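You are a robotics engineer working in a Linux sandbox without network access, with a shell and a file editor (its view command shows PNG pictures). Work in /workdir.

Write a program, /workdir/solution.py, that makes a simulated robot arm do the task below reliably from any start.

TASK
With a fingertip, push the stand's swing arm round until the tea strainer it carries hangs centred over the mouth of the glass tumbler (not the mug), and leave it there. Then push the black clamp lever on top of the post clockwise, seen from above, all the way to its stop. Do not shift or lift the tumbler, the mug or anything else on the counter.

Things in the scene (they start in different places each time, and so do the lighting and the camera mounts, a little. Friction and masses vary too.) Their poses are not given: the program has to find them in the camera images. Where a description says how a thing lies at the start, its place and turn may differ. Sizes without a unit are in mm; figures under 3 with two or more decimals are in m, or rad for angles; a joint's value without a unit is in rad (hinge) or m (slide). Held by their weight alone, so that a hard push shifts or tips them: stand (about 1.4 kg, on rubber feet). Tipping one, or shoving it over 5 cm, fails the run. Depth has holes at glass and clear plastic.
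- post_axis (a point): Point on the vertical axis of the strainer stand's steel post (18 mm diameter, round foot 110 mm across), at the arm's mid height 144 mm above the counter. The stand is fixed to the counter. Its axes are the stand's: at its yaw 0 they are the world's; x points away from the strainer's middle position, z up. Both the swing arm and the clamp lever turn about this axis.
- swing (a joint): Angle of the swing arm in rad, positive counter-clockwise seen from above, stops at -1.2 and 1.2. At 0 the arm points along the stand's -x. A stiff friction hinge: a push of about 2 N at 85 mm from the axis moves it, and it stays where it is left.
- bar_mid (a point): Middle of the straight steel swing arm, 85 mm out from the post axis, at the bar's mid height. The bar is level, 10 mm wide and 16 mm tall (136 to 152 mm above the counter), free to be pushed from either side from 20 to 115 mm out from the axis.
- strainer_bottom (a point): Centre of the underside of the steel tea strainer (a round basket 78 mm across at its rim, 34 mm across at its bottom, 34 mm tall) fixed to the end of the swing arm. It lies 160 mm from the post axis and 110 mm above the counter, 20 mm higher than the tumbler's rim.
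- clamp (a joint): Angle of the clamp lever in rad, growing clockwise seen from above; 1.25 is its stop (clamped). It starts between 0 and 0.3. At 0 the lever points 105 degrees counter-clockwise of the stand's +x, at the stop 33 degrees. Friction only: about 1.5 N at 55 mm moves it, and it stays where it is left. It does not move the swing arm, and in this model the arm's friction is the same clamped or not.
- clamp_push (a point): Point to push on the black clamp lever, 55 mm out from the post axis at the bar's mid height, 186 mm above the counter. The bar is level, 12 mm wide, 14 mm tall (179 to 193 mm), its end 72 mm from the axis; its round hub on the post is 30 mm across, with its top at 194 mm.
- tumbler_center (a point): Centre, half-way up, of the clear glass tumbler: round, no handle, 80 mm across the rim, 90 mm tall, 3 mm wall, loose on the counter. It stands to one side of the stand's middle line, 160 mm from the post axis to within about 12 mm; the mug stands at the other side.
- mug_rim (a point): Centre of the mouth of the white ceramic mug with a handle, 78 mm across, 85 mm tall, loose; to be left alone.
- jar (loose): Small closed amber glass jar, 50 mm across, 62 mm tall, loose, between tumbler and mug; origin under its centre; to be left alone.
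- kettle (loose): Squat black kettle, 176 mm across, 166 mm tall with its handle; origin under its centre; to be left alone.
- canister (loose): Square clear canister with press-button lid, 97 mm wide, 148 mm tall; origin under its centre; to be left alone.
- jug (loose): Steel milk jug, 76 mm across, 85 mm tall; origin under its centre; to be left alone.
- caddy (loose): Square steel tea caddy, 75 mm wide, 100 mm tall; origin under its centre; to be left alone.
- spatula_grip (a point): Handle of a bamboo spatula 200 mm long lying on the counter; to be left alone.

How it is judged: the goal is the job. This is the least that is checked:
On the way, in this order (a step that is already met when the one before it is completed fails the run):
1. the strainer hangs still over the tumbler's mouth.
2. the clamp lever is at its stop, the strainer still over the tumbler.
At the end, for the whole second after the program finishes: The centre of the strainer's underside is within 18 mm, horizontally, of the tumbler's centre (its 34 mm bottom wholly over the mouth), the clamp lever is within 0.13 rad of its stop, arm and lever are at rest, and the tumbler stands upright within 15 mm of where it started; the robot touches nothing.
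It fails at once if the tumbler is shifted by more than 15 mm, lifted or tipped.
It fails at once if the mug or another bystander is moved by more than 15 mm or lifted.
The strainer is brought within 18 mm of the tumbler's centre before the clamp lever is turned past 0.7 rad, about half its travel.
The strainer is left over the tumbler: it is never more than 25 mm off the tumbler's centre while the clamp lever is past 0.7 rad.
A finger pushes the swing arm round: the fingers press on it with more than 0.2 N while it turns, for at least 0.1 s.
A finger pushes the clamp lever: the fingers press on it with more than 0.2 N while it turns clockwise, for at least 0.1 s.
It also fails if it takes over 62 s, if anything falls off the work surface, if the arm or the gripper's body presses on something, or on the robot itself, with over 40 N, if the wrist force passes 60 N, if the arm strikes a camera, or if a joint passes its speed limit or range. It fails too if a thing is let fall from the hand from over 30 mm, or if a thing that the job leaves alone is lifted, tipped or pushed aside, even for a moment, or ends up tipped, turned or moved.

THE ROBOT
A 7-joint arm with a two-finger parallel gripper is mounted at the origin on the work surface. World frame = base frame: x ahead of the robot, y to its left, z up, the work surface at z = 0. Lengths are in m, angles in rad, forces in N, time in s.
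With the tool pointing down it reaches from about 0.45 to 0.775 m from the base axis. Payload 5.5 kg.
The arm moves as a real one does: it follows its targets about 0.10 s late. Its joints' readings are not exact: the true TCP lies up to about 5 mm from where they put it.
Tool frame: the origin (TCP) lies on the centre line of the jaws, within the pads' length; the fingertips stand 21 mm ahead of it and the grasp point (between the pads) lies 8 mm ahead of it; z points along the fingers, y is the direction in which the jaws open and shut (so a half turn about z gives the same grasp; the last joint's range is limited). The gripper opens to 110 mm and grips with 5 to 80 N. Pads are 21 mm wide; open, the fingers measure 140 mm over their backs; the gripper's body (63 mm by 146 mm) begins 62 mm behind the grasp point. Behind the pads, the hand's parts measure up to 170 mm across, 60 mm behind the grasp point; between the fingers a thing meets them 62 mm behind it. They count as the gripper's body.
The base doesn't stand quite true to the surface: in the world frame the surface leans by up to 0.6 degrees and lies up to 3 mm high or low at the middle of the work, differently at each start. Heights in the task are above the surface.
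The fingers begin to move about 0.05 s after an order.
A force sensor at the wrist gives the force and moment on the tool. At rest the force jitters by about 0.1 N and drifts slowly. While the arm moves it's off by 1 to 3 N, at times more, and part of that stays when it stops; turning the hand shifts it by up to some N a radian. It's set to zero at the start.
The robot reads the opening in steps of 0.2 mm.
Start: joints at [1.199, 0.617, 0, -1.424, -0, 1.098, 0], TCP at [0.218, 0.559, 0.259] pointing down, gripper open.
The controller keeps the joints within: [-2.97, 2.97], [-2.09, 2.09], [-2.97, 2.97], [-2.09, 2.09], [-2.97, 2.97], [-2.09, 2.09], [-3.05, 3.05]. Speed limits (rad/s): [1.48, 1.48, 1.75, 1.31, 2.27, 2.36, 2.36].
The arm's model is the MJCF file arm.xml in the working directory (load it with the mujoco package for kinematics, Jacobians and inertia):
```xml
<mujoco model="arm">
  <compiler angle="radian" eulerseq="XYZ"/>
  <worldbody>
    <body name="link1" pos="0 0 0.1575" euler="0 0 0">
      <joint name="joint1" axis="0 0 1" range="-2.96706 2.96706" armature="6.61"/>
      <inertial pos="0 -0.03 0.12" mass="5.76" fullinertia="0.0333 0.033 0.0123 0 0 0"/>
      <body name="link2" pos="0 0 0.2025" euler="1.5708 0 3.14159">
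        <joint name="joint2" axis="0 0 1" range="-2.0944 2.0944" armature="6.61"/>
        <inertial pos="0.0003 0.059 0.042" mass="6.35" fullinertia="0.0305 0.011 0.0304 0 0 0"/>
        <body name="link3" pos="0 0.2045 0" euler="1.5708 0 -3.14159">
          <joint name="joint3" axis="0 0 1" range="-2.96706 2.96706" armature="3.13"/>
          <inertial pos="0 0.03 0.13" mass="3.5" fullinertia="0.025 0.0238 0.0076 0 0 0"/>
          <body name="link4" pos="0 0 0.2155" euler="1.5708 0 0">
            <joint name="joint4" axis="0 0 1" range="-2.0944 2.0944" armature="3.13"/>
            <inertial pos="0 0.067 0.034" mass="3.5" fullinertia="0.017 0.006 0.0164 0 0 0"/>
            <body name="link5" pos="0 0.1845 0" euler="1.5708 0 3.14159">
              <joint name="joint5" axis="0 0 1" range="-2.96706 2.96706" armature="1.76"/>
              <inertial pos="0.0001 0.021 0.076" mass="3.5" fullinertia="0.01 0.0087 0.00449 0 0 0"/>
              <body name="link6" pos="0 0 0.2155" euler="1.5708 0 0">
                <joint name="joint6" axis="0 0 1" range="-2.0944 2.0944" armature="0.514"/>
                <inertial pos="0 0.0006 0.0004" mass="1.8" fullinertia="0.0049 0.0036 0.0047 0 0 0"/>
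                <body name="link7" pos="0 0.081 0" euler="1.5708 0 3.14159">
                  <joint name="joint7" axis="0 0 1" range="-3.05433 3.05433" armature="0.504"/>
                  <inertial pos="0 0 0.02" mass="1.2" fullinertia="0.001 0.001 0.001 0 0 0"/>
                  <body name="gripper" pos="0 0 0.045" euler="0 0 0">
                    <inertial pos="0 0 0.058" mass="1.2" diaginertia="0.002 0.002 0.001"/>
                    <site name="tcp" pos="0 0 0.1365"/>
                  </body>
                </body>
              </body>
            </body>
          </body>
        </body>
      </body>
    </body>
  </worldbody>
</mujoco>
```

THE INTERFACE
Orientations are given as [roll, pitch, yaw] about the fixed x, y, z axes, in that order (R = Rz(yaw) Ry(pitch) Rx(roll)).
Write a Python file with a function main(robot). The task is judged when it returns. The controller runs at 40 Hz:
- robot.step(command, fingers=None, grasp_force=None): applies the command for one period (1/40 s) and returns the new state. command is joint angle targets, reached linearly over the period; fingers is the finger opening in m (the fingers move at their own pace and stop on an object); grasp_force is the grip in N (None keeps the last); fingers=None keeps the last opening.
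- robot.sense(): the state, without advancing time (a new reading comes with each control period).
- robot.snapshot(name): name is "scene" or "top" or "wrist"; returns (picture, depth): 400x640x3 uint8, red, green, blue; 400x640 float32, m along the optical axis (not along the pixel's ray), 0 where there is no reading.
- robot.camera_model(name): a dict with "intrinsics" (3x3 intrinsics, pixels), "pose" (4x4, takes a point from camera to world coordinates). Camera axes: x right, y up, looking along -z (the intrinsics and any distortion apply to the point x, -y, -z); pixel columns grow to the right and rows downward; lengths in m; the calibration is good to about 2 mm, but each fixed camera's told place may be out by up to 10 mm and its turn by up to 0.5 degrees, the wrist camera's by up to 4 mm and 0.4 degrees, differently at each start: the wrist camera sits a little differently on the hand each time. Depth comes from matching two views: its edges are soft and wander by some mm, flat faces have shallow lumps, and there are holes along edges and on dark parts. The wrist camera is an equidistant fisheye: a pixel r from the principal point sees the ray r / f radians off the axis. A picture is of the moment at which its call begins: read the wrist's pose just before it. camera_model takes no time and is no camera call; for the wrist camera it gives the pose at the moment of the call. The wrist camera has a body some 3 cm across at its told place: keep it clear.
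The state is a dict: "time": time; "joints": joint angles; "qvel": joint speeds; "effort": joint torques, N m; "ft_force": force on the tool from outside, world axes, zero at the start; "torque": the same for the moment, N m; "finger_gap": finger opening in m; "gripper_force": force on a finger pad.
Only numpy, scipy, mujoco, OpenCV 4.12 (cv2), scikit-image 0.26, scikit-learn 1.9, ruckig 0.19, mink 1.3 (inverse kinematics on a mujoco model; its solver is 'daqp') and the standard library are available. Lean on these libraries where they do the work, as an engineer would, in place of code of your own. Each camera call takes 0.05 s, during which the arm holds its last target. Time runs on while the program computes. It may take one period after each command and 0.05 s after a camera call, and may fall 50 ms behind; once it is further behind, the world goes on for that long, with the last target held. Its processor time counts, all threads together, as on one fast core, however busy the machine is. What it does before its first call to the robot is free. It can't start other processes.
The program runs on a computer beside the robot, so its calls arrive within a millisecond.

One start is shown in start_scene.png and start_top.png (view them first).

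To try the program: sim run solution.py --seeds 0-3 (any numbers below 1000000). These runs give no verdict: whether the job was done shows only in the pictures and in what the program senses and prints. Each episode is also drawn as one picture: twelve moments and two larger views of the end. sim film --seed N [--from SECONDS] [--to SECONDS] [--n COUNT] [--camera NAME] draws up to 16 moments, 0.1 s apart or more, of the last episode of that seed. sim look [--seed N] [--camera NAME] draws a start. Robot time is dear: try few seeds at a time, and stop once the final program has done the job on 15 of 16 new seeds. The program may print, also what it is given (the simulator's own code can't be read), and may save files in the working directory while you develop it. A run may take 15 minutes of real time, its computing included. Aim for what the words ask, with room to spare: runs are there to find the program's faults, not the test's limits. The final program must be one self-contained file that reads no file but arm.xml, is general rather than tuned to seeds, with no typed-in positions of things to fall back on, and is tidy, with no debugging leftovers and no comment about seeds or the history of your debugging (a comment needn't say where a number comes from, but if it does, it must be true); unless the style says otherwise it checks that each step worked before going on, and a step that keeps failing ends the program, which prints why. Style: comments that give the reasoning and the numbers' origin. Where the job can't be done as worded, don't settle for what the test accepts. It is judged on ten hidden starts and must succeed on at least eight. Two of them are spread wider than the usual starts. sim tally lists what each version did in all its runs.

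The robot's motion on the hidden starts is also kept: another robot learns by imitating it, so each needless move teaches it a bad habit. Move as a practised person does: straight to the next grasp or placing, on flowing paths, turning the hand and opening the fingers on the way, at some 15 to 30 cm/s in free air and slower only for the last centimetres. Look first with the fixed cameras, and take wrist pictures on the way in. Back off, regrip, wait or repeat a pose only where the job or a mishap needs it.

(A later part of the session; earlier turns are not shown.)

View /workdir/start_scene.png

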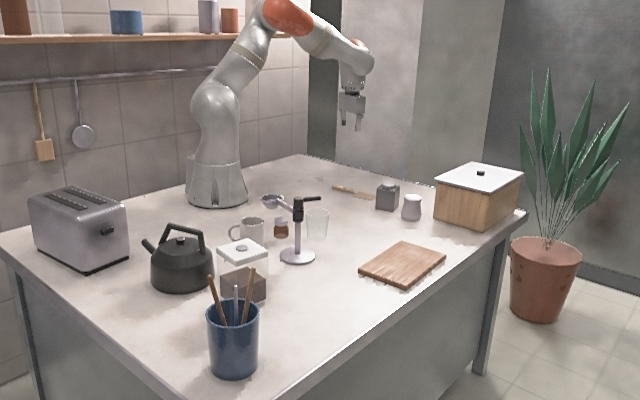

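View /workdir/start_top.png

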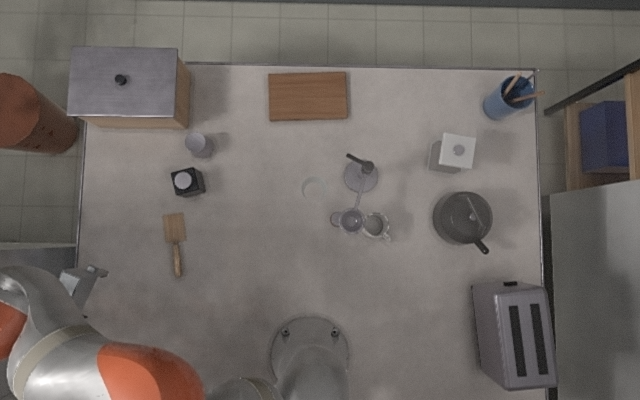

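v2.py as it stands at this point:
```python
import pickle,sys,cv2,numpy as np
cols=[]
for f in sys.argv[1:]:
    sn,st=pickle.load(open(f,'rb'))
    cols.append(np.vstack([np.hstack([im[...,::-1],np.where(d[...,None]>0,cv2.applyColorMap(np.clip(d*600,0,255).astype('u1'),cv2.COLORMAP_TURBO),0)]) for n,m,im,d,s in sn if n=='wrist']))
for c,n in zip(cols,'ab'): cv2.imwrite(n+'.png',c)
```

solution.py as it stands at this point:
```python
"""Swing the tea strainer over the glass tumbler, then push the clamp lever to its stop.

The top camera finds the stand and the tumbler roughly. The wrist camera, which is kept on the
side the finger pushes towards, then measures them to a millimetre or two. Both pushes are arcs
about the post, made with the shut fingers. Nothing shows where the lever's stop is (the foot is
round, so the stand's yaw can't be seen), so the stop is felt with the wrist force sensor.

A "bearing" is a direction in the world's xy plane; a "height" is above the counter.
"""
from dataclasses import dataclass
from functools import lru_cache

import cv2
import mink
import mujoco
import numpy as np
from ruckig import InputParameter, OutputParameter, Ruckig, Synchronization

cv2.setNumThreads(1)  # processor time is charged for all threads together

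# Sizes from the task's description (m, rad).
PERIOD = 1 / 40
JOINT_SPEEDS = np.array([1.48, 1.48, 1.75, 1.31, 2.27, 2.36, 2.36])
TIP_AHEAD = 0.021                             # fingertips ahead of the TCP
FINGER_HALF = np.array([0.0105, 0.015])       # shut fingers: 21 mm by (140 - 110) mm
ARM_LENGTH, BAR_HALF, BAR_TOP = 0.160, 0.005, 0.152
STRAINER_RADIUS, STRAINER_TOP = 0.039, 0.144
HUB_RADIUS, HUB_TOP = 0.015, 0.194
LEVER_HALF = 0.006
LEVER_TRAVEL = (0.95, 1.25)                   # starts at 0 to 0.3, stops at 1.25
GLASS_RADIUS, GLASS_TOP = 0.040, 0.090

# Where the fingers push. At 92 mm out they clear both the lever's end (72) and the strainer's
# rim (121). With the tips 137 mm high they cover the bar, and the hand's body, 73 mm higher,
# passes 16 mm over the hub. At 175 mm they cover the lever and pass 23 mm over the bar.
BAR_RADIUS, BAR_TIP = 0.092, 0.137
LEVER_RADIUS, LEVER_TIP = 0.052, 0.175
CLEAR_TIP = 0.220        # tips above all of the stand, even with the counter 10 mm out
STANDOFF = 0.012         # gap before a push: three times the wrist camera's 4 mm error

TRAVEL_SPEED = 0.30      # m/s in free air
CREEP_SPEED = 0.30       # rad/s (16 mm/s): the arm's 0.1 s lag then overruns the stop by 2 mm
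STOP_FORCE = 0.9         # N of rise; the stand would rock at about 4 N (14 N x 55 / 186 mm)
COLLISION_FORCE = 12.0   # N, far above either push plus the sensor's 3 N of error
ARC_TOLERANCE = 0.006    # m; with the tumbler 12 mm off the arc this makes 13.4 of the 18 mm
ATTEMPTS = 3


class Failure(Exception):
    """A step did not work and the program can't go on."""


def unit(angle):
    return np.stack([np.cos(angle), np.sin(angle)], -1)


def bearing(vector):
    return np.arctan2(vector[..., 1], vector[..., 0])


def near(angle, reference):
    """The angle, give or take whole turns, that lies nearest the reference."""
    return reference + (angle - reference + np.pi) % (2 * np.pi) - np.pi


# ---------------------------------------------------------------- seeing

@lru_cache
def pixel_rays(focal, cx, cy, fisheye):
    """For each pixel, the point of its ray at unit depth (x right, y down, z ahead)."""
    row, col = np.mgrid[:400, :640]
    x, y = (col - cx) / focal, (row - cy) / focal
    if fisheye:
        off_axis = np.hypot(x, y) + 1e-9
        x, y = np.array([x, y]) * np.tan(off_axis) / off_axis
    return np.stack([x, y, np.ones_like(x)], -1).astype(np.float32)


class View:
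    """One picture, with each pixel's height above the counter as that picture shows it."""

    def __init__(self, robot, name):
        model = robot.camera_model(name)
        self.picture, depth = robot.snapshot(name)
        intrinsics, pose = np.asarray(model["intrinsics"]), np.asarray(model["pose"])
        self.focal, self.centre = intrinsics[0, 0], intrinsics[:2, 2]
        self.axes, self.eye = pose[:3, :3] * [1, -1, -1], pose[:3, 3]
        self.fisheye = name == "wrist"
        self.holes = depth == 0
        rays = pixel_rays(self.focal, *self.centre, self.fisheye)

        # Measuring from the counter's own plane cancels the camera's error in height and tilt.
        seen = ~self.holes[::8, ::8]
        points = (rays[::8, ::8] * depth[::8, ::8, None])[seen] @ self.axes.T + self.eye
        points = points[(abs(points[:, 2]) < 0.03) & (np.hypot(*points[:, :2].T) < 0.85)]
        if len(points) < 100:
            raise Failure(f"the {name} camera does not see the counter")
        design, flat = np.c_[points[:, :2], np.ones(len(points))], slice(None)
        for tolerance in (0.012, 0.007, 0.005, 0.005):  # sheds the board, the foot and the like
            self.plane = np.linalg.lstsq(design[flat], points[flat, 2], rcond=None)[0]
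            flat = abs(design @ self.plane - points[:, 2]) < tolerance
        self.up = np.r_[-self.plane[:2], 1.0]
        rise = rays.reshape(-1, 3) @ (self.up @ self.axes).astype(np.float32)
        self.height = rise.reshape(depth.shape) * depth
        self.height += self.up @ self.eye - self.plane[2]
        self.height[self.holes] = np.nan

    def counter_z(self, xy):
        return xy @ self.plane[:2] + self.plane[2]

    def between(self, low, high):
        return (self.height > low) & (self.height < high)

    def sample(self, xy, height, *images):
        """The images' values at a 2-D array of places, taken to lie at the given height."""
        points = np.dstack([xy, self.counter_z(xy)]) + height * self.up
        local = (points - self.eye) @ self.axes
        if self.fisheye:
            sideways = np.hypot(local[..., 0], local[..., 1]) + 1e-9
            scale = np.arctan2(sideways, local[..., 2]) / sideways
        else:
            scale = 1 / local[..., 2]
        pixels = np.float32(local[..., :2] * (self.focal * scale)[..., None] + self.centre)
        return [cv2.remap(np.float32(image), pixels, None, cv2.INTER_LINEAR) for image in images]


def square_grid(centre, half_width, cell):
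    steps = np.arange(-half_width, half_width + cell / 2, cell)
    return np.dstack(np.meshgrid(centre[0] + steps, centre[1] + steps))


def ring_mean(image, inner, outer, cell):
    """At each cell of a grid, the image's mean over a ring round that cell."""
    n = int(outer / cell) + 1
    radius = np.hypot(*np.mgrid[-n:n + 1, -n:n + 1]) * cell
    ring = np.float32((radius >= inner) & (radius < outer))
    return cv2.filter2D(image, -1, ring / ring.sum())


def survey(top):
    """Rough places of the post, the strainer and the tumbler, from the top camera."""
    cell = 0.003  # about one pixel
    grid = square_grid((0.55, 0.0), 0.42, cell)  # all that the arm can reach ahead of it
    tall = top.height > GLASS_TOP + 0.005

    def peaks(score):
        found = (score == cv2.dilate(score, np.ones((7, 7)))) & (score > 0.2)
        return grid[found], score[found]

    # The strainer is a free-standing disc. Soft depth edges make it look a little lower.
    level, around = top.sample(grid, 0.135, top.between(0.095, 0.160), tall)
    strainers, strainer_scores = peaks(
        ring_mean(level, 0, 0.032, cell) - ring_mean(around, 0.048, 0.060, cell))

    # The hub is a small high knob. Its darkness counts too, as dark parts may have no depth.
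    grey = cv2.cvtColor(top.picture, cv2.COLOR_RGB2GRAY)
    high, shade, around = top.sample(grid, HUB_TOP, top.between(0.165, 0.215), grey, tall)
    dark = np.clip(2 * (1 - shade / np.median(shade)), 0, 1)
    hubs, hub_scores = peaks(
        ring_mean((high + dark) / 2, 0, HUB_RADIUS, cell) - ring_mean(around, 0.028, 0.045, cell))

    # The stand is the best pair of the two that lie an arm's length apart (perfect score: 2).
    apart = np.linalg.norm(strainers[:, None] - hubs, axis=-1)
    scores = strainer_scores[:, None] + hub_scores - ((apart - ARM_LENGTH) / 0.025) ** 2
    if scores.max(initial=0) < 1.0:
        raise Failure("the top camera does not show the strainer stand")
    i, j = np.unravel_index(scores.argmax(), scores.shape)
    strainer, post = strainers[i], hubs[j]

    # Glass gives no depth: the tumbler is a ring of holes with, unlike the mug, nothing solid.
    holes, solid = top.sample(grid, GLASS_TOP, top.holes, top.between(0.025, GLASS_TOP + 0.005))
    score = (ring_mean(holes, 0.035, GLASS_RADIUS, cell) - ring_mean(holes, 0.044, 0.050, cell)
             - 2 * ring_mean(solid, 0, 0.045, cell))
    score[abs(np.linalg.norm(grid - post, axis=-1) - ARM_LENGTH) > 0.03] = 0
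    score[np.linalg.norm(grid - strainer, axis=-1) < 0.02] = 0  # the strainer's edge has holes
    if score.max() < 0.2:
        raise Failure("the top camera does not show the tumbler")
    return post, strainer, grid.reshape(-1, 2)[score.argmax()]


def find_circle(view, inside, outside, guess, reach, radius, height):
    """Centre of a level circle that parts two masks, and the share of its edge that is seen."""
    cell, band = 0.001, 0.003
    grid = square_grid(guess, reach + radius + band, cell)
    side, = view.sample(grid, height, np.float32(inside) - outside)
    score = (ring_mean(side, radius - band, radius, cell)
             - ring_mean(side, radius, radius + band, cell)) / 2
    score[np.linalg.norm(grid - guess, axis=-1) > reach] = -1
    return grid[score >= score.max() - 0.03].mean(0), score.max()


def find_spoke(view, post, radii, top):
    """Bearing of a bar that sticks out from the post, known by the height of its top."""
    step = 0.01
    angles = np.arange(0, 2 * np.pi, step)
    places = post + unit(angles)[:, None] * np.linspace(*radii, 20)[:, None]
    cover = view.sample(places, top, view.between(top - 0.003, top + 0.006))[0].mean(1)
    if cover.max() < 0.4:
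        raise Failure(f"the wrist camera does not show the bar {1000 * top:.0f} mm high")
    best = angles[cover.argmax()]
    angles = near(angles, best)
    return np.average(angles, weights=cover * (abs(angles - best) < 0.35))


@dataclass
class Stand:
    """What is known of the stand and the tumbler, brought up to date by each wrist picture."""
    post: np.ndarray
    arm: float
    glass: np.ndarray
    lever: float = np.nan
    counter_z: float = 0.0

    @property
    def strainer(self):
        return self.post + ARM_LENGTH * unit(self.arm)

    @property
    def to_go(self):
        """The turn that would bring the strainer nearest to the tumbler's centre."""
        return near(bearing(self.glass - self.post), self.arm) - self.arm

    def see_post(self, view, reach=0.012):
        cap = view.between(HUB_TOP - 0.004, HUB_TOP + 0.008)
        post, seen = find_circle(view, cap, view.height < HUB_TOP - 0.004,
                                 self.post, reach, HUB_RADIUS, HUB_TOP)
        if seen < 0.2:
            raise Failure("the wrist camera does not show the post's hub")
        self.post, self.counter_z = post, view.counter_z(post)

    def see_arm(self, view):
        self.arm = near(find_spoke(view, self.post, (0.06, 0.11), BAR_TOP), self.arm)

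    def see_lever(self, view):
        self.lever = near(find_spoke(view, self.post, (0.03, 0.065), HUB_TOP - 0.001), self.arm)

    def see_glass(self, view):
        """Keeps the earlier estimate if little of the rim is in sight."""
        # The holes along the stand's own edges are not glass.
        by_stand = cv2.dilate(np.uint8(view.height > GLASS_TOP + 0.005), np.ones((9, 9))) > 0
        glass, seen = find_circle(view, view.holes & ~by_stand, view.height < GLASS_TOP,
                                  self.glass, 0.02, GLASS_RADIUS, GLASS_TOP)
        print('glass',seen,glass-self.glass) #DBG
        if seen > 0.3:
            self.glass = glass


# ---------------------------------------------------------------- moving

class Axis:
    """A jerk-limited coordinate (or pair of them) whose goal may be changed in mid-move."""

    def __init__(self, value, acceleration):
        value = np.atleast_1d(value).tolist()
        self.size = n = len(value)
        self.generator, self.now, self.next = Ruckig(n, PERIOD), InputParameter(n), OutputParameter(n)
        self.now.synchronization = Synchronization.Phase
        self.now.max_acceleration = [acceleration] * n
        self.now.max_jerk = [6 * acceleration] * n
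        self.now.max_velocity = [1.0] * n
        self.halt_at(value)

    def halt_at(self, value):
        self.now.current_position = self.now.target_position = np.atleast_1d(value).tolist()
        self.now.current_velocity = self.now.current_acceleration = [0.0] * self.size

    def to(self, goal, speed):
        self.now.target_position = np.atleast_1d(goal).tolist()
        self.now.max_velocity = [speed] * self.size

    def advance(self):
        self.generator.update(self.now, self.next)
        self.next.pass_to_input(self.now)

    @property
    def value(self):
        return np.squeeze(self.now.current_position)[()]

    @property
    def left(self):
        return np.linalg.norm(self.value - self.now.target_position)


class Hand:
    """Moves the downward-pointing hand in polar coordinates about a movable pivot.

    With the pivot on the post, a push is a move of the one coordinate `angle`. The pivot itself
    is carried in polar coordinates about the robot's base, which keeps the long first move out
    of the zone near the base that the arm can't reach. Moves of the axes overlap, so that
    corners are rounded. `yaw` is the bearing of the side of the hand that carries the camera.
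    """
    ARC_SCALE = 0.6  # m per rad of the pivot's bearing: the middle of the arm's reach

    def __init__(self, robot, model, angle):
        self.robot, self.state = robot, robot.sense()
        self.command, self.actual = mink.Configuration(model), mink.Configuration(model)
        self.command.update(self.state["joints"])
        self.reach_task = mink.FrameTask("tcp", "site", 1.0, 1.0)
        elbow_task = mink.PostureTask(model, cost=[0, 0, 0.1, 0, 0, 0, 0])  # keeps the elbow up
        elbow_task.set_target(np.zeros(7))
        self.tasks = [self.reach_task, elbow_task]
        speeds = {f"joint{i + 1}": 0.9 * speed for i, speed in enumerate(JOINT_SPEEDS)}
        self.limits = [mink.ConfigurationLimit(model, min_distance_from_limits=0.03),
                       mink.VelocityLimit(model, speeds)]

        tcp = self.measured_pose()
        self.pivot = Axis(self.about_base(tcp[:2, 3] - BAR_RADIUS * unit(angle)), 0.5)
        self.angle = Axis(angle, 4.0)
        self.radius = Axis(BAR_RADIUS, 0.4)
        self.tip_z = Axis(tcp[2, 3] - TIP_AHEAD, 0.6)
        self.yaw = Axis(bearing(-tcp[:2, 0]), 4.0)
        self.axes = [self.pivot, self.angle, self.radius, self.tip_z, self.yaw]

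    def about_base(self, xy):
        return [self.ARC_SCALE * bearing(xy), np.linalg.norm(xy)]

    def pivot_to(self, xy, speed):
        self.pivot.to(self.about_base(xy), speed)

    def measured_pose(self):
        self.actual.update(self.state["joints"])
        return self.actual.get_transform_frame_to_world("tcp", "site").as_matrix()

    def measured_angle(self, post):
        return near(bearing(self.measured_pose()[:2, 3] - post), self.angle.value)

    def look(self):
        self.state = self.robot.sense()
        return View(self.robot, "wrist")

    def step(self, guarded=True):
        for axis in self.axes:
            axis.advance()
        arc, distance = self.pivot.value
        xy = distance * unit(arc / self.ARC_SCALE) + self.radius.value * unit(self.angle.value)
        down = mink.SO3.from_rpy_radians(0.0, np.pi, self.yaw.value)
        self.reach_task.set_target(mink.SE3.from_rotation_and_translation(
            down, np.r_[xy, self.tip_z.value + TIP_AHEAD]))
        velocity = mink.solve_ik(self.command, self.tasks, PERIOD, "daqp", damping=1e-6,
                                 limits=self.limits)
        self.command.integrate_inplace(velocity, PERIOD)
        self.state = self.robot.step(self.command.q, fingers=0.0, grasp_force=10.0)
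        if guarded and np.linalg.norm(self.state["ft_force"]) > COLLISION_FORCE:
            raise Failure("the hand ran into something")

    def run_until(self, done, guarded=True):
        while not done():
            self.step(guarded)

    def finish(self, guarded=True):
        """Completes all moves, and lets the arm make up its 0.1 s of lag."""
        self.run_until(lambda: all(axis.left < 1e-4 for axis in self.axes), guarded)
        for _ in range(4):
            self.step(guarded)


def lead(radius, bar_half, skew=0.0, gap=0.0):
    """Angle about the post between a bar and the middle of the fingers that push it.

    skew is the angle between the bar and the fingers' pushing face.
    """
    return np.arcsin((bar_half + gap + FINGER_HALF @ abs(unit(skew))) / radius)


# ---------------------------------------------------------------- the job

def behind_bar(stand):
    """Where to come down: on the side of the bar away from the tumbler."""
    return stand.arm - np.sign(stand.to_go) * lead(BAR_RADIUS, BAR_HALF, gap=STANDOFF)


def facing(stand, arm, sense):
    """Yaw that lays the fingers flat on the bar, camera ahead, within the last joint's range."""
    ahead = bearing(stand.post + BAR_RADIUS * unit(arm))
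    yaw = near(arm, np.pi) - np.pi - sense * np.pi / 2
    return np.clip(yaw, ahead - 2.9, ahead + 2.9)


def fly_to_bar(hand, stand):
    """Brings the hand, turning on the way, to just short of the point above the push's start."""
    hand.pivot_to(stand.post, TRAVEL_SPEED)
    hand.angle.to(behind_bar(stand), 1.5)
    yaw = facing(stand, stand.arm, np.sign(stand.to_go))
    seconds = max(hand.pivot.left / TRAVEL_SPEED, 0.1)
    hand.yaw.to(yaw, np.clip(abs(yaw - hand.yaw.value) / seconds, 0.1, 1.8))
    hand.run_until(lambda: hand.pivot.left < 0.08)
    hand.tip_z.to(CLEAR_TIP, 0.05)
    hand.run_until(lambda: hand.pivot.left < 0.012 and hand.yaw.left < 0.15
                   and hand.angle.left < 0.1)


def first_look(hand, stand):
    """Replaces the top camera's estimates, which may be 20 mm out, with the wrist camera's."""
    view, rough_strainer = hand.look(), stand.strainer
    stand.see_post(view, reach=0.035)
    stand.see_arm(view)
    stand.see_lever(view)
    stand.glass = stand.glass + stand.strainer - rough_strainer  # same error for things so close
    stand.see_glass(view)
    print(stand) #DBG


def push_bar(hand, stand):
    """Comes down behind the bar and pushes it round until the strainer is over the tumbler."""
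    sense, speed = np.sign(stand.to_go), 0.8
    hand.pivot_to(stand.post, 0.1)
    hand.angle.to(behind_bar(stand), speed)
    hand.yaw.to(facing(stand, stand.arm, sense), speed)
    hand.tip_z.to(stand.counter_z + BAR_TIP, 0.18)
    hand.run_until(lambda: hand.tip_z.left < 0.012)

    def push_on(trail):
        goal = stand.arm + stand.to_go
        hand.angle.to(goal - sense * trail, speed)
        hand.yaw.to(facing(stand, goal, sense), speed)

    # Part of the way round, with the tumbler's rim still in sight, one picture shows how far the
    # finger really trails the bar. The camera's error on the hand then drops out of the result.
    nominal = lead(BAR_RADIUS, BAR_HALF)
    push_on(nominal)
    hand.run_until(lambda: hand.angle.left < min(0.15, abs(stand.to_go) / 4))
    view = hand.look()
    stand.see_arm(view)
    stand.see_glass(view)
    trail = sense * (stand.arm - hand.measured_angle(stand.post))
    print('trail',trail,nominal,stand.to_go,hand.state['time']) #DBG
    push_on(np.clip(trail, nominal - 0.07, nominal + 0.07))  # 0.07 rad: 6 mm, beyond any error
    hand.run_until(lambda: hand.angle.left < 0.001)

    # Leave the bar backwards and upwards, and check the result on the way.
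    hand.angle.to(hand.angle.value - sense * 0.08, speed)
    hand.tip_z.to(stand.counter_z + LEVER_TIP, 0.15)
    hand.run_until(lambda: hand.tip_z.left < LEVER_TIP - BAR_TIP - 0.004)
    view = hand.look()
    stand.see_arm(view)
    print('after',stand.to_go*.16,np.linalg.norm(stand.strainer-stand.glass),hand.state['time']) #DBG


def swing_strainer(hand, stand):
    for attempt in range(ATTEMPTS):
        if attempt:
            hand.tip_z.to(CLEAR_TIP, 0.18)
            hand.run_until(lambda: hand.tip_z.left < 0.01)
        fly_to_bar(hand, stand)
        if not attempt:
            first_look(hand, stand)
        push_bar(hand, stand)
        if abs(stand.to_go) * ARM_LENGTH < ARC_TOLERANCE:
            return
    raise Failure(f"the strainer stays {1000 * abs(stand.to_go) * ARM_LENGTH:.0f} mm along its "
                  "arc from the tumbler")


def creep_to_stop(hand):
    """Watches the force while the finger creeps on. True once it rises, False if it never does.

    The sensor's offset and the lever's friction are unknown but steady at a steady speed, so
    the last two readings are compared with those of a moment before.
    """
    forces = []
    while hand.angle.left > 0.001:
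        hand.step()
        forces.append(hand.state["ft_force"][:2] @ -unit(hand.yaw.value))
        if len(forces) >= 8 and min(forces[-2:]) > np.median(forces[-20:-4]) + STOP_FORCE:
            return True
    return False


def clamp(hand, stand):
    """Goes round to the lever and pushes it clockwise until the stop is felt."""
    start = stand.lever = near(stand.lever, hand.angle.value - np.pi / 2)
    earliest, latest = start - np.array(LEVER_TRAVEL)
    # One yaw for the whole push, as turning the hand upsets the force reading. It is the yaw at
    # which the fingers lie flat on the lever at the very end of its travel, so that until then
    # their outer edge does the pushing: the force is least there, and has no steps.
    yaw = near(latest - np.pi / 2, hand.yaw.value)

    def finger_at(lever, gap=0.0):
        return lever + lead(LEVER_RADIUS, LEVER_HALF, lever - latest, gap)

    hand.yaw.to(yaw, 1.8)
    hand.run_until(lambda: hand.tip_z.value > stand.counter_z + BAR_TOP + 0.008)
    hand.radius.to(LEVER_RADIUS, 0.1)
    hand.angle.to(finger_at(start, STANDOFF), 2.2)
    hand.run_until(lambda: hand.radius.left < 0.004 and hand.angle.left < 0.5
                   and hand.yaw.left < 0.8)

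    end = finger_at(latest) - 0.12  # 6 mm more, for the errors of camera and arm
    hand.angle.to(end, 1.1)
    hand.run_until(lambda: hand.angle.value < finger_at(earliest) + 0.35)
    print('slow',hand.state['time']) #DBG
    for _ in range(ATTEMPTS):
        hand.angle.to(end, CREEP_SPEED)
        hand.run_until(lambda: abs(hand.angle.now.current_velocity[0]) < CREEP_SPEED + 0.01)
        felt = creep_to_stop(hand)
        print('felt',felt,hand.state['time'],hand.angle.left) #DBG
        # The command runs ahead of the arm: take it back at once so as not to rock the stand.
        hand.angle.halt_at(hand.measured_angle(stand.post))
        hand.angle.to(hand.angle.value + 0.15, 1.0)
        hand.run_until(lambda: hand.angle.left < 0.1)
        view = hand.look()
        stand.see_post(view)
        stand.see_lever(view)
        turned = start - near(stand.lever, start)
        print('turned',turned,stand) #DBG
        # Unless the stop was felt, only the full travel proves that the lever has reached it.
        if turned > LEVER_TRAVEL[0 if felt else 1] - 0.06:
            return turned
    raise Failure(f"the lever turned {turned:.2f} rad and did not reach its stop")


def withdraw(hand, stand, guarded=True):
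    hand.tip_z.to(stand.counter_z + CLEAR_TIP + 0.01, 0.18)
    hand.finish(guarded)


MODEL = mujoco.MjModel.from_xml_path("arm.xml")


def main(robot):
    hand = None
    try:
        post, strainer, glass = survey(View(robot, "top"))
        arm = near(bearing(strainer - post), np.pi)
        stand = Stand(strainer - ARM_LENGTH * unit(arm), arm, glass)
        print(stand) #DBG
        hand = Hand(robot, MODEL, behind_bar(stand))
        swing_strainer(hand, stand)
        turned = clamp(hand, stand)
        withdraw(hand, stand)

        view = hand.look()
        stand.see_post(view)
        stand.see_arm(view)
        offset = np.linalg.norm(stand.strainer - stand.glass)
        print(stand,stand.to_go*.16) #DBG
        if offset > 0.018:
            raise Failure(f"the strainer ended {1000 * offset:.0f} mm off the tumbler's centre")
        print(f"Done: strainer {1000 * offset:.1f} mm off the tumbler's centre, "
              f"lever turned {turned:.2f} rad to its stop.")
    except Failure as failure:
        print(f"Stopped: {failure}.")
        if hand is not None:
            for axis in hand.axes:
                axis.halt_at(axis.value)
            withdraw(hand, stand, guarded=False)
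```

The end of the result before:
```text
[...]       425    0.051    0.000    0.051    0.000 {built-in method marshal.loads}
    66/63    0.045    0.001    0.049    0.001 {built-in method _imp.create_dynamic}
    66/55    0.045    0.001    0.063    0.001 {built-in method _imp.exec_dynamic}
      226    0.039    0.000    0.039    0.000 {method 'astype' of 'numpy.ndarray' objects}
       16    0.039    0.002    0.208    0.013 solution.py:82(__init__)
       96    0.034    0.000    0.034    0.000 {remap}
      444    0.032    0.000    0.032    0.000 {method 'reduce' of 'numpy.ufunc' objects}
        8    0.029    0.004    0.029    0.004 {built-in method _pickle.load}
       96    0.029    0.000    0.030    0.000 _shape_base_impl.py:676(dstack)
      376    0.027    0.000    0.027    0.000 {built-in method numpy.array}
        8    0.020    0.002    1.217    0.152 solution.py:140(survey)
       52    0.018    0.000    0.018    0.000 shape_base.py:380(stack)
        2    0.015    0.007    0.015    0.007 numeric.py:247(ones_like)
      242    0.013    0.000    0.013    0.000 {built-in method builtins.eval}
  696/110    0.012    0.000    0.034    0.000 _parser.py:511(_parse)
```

```bash
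cd /workdir; python - <<'E'
s=open('solution.py').read()
def rep(a,b):
    global s
    assert s.count(a)==1,a
    s=s.replace(a,b)
rep('''        rise = rays.reshape(-1, 3) @ (self.up @ self.axes).astype(np.float32)
        self.height = rise.reshape(depth.shape) * depth
''','''        self.height = cv2.transform(rays, (self.up @ self.axes)[None]) * depth
''')
rep('''    def see_arm(self, view):
''','''    def see_strainer(self, view, guess, reach):
        basket = view.between(GLASS_TOP + 0.015, BAR_TOP + 0.008)
        strainer, seen = find_circle(view, basket, view.holes | (view.height < GLASS_TOP + 0.015),
                                     guess, reach, STRAINER_RADIUS, STRAINER_TOP)
        print('strainer',seen,np.linalg.norm(strainer-self.post),strainer-guess) #DBG
        if seen < 0.25:
            raise Failure("the wrist camera does not show the strainer")
        self.arm = near(bearing(strainer - self.post), self.arm)

    def see_bar(self, view):
''')
rep('''    stand.see_arm(view)
    stand.see_lever(view)
''','''    stand.see_strainer(view, stand.strainer, reach=0.025)
    stand.see_lever(view)
''')
rep('''    view = hand.look()
    stand.see_arm(view)
    stand.see_glass(view)
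    trail = sense * (stand.arm - hand.measured_angle(stand.post))
''','''    view, finger = hand.look(), hand.measured_angle(stand.post)
    stand.see_strainer(view, stand.post + ARM_LENGTH * unit(finger + sense * nominal), reach=0.025)
    stand.see_glass(view)
    trail = sense * (stand.arm - finger)
''')
rep('''    view = hand.look()
    stand.see_arm(view)
    print('after''','''    stand.see_strainer(hand.look(), stand.glass, reach=0.025)
    print('after''')
i=s.index('def clamp(');j=s.index('MODEL =')
s=s[:i]+'''def push_lever(hand, stand, earliest, latest):
    """Pushes the lever clockwise to a stop that lies between two bearings. True if it was felt."""
    # One yaw for the last part of the push, as turning the hand upsets the force reading. With it
    # the fingers would lie flat on the lever at the latest bearing, so that until then their
    # outer edge does the pushing: the force is least there, and has no steps.
    hand.yaw.to(near(latest - np.pi / 2, hand.yaw.value), 1.8)

    def finger_at(lever, gap=0.0):
        return lever + lead(LEVER_RADIUS, LEVER_HALF, lever - latest, gap)

    hand.run_until(lambda: hand.tip_z.value > stand.counter_z + BAR_TOP + 0.008)
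    hand.radius.to(LEVER_RADIUS, 0.1)
    hand.angle.to(finger_at(stand.lever, STANDOFF), 2.2)
    hand.run_until(lambda: hand.radius.left < 0.004 and hand.angle.left < 0.5
                   and hand.yaw.left < 0.8)
    hand.tip_z.to(stand.counter_z + LEVER_TIP, 0.15)  # already there, except on a second try
    hand.run_until(lambda: hand.tip_z.left < 0.005)

    end = finger_at(latest) - 0.12  # 6 mm more, for the errors of camera and arm
    hand.angle.to(end, 1.1)
    hand.run_until(lambda: hand.angle.value < finger_at(earliest) + 0.35)
    print('slow',hand.state['time']) #DBG
    hand.angle.to(end, CREEP_SPEED)
    hand.run_until(lambda: hand.angle.speed < CREEP_SPEED + 0.01)
    print('creep',hand.state['time'],hand.angle.value-finger_at(earliest)) #DBG
    felt = creep_to_stop(hand)
    print('felt',felt,hand.state['time'],hand.angle.left) #DBG

    # The command runs ahead of the arm: take it back at once so as not to rock the stand.
    hand.angle.halt_at(hand.measured_angle(stand.post))
    hand.angle.to(hand.angle.value + 0.15, 1.0)
    hand.run_until(lambda: hand.angle.left < 0.13)
    return felt


def withdraw(hand, stand, guarded=True):
    hand.tip_z.to(stand.counter_z + CLEAR_TIP, 0.18)
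    hand.finish(guarded)


def clamp(hand, stand):
    """Clamps the lever and leaves the hand above it. Returns how far the lever has turned."""
    start = stand.lever = near(stand.lever, hand.angle.value - np.pi / 2)
    for _ in range(ATTEMPTS):
        felt = push_lever(hand, stand, *(start - np.array(LEVER_TRAVEL)))
        withdraw(hand, stand)
        view = hand.look()
        stand.see_post(view)
        stand.see_bar(view)
        stand.see_lever(view)
        stand.lever = near(stand.lever, start)
        turned = start - stand.lever
        print('turned',turned,stand,stand.to_go*.16) #DBG
        # Unless the stop was felt, only the full travel proves that the lever has reached it.
        if turned > LEVER_TRAVEL[0 if felt else 1] - 0.06:
            return turned
    raise Failure(f"the lever turned {turned:.2f} rad and did not reach its stop")


'''+s[j:]
rep('''        withdraw(hand, stand)

        view = hand.look()
        stand.see_post(view)
        stand.see_arm(view)
''','')
rep('''        print(stand,stand.to_go*.16) #DBG
''','')
rep('''    @property
    def left(self):''','''    @property
    def speed(self):
        return np.linalg.norm(self.now.current_velocity)

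    @property
    def left(self):''')
rep('''def pixel_rays(focal, cx, cy, fisheye):''','''def pixel_rays(focal, cx, cy, fisheye):''')
open('solution.py','w').write(s)
E
cat > go.sh <<'E'
cat solution.py log.py > run.py; sim run run.py --seeds $1
E
cat > pl.py <<'E'
import pickle,sys,numpy as np,mujoco,cv2
m=mujoco.MjModel.from_xml_path('arm.xml');d=mujoco.MjData(m)
def fk(q):
    d.qpos[:]=q;mujoco.mj_kinematics(m,d);return d.site_xpos[0].copy(),d.site_xmat[0].reshape(3,3).copy()
rows=[]
for f in sys.argv[1:]:
    sn,st=pickle.load(open(f,'rb'));t=np.array([s['time'] for s in st])
    P=[fk(s['joints']) for s in st];p=np.array([x[0] for x in P]);F=np.array([x[1].T@s['ft_force'] for x,s in zip(P,st)])
    v=np.linalg.norm(np.gradient(p,t,axis=0),axis=1)
    I=np.full((320,1600,3),255,'u1');X=t*1600/12
    for k in range(-3,6): cv2.line(I,(0,200-k*35),(1600,200-k*35),(220,)*3 if k else (0,0,0))
    for k in range(12): cv2.line(I,(k*1600//12,0),(k*1600//12,320),(220,)*3)
    for y,c in ((F[:,0],(0,0,255)),(F[:,1],(0,160,0)),(F[:,2],(255,150,150)),(v*10,(0,0,0))):
        cv2.polylines(I,[np.c_[X,200-y*35].astype('i4')],False,c,1,cv2.LINE_AA)
    cv2.putText(I,f,(5,15),0,.5,(0,0,0));rows.append(I)
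    print(f,'gaps',[(round(t[i],2),round(g,3)) for i,g in enumerate(np.diff(t)) if g>.03])
cv2.imwrite('a.png',np.vstack(rows))
E
mkdir -p old; mv r/* old; sh go.sh 0-1; python pl.py r/*
```

View /workdir/a.png

```text
seed 0: ran (12.03 s, 0.16 s of it while the program computed)
  peaks (forces smoothed over 0.04 s; joint_speed as a share of its limit): {'wrist_N': 3.62, 'joint_speed': 0.76}
  printed:
    Stand(post=array([ 0.63122474, -0.02435117]), arm=np.float64(3.5439137514502335), glass=array([ 0.469, -0.003]), lever=nan, counter_z=0.0)
    strainer 0.6613383 0.1583045254257243 [ 0.0025 -0.0015]
    glass 0.77845883 [0.00133333 0.00133333]
    Stand(post=array([ 0.62472474, -0.03085117]), arm=np.float64(3.5588167189159083), glass=array([ 0.4647833 , -0.01035371]), lever=np.float64(2.411523710246221), counter_z=np.float64(0.006811060748336319))
    strainer 0.701615 0.15793610655938914 [0.002 0.001]
    glass 0.41950184 [5.55111512e-17 1.00000000e-03]
    trail 0.1746983900151058 0.16928565749459393 -0.19955211069084555 4.5333
    strainer 0.6673369 0.15846676553980552 [ 0.0025 -0.0035]
    after -0.0031663278199084745 0.0034663100693659017 5.0833
    slow 7.1333
    creep 7.4333 0.09958566304501826
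    felt True 9.6083 0.02456547049728952
    turned 1.3223466131919404 Stand(post=array([ 0.62472474, -0.02835117]), arm=np.float64(3.030497792219781), glass=array([ 0.4647833 , -0.00935371]), lever=np.float64(1.0891770970542805), counter_z=np.float64(0.00764107277238127)) -0.0011406142665384778
    Done: strainer 1.6 mm off the tumbler's centre, lever turned 1.32 rad to its stop.
    r/219714_3565.pkl
seed 1: ran (11.59 s, 0.17 s of it while the program computed)
  peaks (forces smoothed over 0.04 s; joint_speed as a share of its limit): {'wrist_N': 3.07, 'joint_speed': 0.52}
  printed:
    Stand(post=array([0.632, 0.15 ]), arm=np.float64(3.141592653589793), glass=array([0.517, 0.027]), lever=nan, counter_z=0.0)
    strainer 0.54359907 0.1560300896907032 [ 0.00416667 -0.00783333]
    glass 0.16208349 [0.00673684 0.01373684]
    Stand(post=array([0.6392, 0.1396]), arm=np.float64(3.1918177586455725), glass=array([0.52440176, 0.00856736]), lever=np.float64(1.873069541637408), counter_z=np.float64(0.0054923111050986404))
    strainer 0.5750718 0.15759609436137437 [0.0024 0.0008]
    glass 0.4083817 [0.00566667 0.00666667]
    trail 0.174249255759924 0.16928565749459393 0.2094762485129582 4.1417
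    strainer 0.5653771 0.15786565727475774 [0.003  0.0075]
    after 0.0027283683951696957 0.006123366824416319 4.6417
    slow 6.9167
    creep 7.2167 0.09338189720683254
    felt True 9.1667 0.08575055327482906
    turned 1.2215971910516839 Stand(post=array([0.6422, 0.1391]), arm=np.float64(3.969280940457856), glass=array([0.53006843, 0.01523403]), lever=np.float64(0.6514723505857241), counter_z=np.float64(0.005829266578604851)) 0.0011826426853563988
    Done: strainer 7.2 mm off the tumbler's centre, lever turned 1.22 rad to its stop.
    r/219714_3567.pkl
seed 0 drawn, picture: /workdir/pics/film_10_0.png
seed 1 drawn, picture: /workdir/pics/film_10_1.png
2 run
r/219714_3565.pkl gaps [(np.float64(3.03), np.float64(0.075)), (np.float64(4.53), np.float64(0.075)), (np.float64(5.08), np.float64(0.075))]
r/219714_3567.pkl gaps [(np.float64(2.34), np.float64(0.075)), (np.float64(4.14), np.float64(0.075)), (np.float64(4.64), np.float64(0.075))]
```

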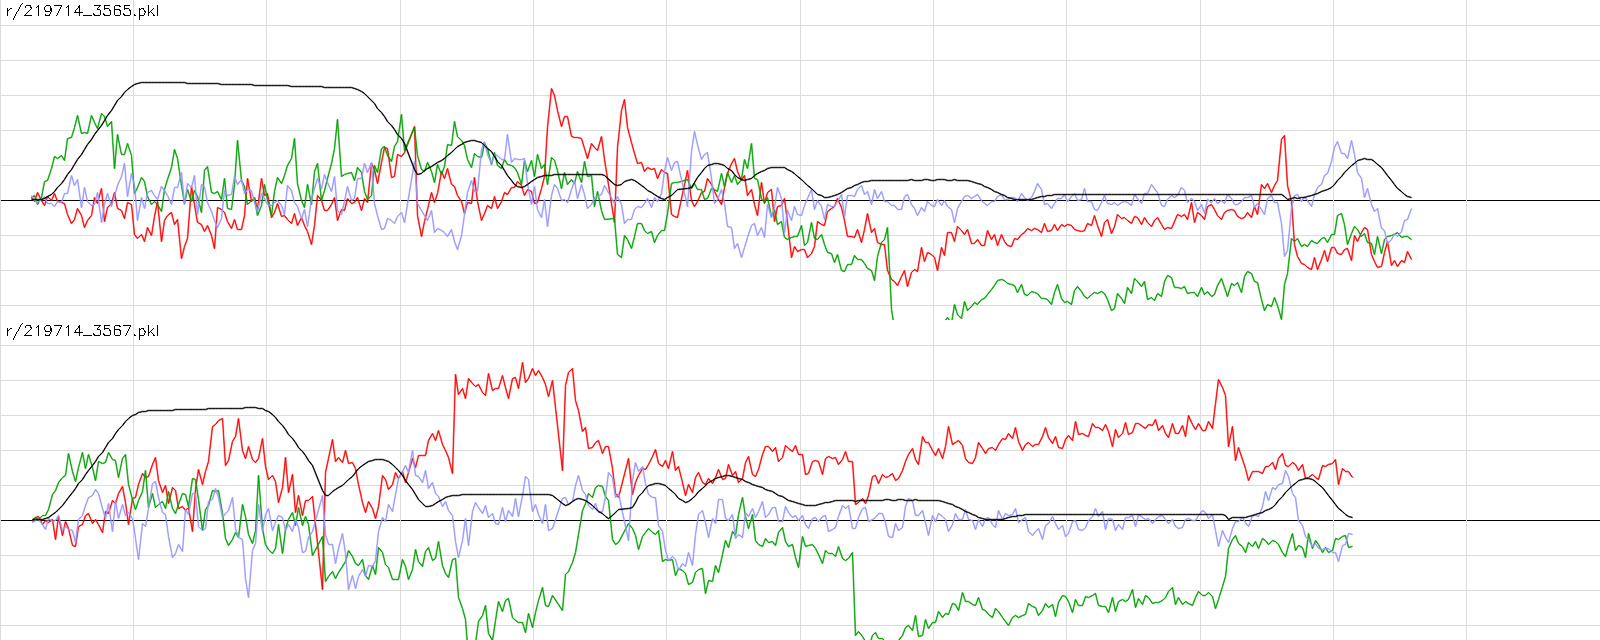

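View /workdir/pics/film_10_0.png

```bash
cd /workdir; python v2.py r/*; cp a.png w.png; cat > t4.py <<'E'
import sys;sys.argv=sys.argv[:2]
exec(open('pl.py').read().split('rows=[]')[0])
sn,st=pickle.load(open(sys.argv[1],'rb'));post=np.array([ 0.62472474, -0.03085117])
for s in st:
    if 4.3<s['time']<5.2 or 9.3<s['time']<9.9:
        a=fk(s['joints'])[0][:2]-post;b=fk(s['cmd'])[0][:2]-post
        print(round(s['time'],3),np.round([np.arctan2(*a[::-1]),np.arctan2(*b[::-1]),np.hypot(*a)],4),(fk(s['joints'])[1].T@s['ft_force']).round(2))
E
python t4.py r/*3565.pkl
```

View /workdir/w.png

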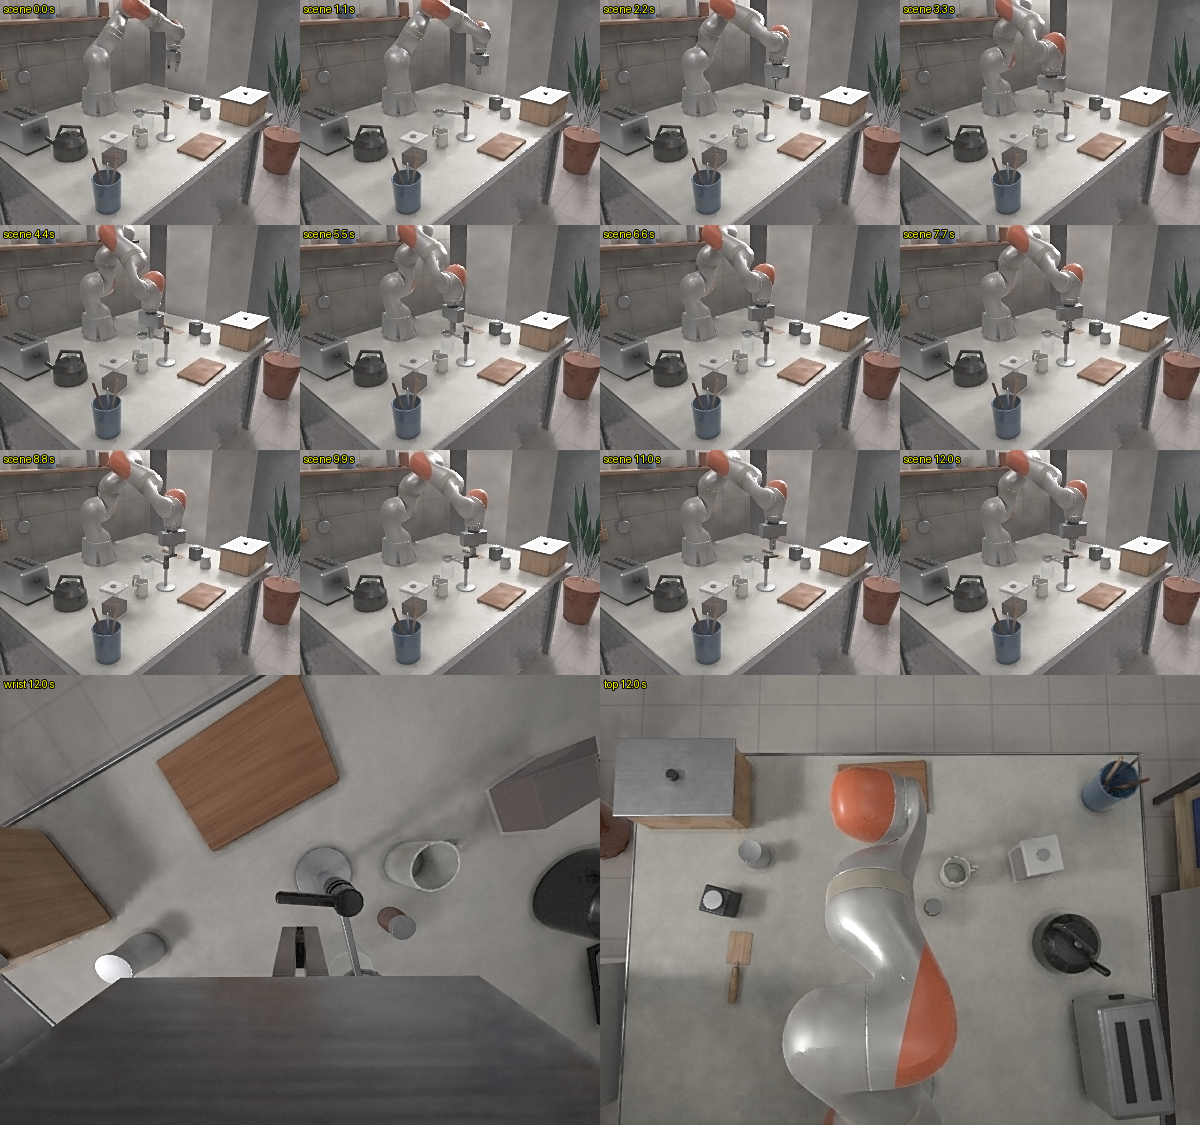

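```text
4.308 [-2.721  -2.7941  0.0919] [1.78 0.48 0.57]
4.333 [-2.7409 -2.8141  0.0919] [1.78 0.81 0.05]
4.358 [-2.7609 -2.8341  0.0919] [1.76 0.51 0.44]
4.383 [-2.7809 -2.8541  0.0919] [1.46 1.09 0.15]
4.408 [-2.8009 -2.8741  0.0919] [ 1.18  0.68 -0.25]
4.433 [-2.821  -2.8941  0.0919] [ 1.61  0.71 -0.14]
4.458 [-2.841  -2.9141  0.0919] [ 1.51 -0.18  0.07]
4.483 [-2.8609 -2.9341  0.0919] [1.4  0.24 0.09]
4.508 [-2.8809 -2.9541  0.0919] [ 1.82 -0.29  0.14]
4.533 [-2.9009 -2.9741  0.0919] [ 1.15 -0.55  0.41]
4.608 [-2.9529 -2.9936  0.0918] [-0.64 -0.52 -0.11]
4.633 [-2.9637 -3.0124  0.0918] [ 1.5  -1.56  0.11]
4.658 [-2.9748 -3.0301  0.0918] [ 2.57 -1.64 -0.13]
4.683 [-2.988  -3.0462  0.0918] [ 2.87 -1.01 -0.67]
4.708 [-3.003  -3.0605  0.0918] [ 2.07 -1.12 -0.56]
4.733 [-3.0187 -3.0725  0.0918] [ 1.65 -1.4  -0.57]
4.758 [-3.0342 -3.0821  0.0918] [ 1.32 -1.03 -0.27]
4.783 [-3.0485 -3.0892  0.0918] [ 1.05 -0.68 -0.19]
4.808 [-3.0611 -3.0942  0.0919] [ 1.08 -0.68 -0.22]
4.833 [-3.0718 -3.0975  0.0918] [ 0.81 -0.86 -0.1 ]
4.858 [-3.0804 -3.0993  0.0919] [ 0.94 -0.95  0.05]
4.883 [-3.0868 -3.1002  0.0919] [ 0.86 -0.89 -0.2 ]
4.908 [-3.0916 -3.1004  0.0919] [ 0.89 -1.23  0.06]
4.933 [-3.0948 -3.0995  0.0919] [ 0.61 -1.02 -0.06]
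4.958 [-3.0967 -3.0973  0.0919] [ 0.88 -0.87  0.19]
4.983 [-3.0974 -3.0933  0.0919] [ 0.8  -0.88  0.82]
5.008 [-3.0967 -3.0877  0.0919] [ 0.76 -0.39  1.22]
5.033 [-3.095  -3.0808  0.092 ] [-0.42  0.48  0.85]
5.058 [-3.0926 -3.073   0.092 ] [-0.47  0.49  1.08]
5.083 [-3.0885 -3.0647  0.0921] [-0.49  0.5   1.11]
5.158 [-3.0719 -3.0562  0.092 ] [ 0.86  0.59 -0.19]
5.183 [-3.0679 -3.0479  0.092 ] [-0.02  0.34  1.39]
9.308 [1.5079 1.4789 0.0519] [-0.54 -2.64 -0.04]
9.333 [1.5004 1.4714 0.0519] [-0.49 -2.18  0.06]
9.358 [1.493  1.4639 0.0519] [-0.35 -2.04  0.08]
9.383 [1.4853 1.4564 0.0519] [-0.5  -2.09  0.12]
9.408 [1.4779 1.4489 0.0519] [-0.19 -2.33 -0.22]
9.433 [1.4705 1.4414 0.0519] [-0.41 -2.37 -0.1 ]
9.458 [1.4633 1.4339 0.0519] [ 0.43 -2.84 -0.28]
9.483 [1.4563 1.4264 0.0519] [ 0.32 -3.15 -0.41]
9.508 [1.4491 1.4189 0.0519] [ 0.48 -2.98  0.05]
9.533 [1.4417 1.4114 0.0519] [ 0.21 -3.03  0.12]
9.558 [1.4343 1.4039 0.0519] [ 0.42 -2.78 -0.07]
9.583 [1.4266 1.3964 0.0519] [ 0.55 -3.02 -0.07]
9.608 [1.4194 1.389  0.0519] [ 1.72 -3.4  -0.67]
9.633 [1.4127 1.4195 0.0519] [ 1.85 -2.41 -1.63]
9.658 [1.4092 1.4199 0.0519] [ 0.42 -2.09 -1.45]
9.683 [1.411  1.4211 0.052 ] [-0.03 -1.1  -0.24]
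9.708 [1.4142 1.4234 0.052 ] [-1.26 -1.18  0.13]
9.733 [1.4167 1.4272 0.0521] [-1.6  -1.11  0.15]
9.758 [1.4192 1.4329 0.052 ] [-1.82 -1.33 -0.04]
9.783 [1.4225 1.4407 0.052 ] [-1.84 -1.27  0.1 ]
9.808 [1.4267 1.4502 0.052 ] [-1.93 -1.32 -0.02]
9.833 [1.4321 1.4611 0.052 ] [-2.   -1.17 -0.17]
9.858 [1.4391 1.473  0.052 ] [-1.65 -1.2   0.16]
9.883 [1.4477 1.4855 0.052 ] [-1.99 -1.26  0.36]
```

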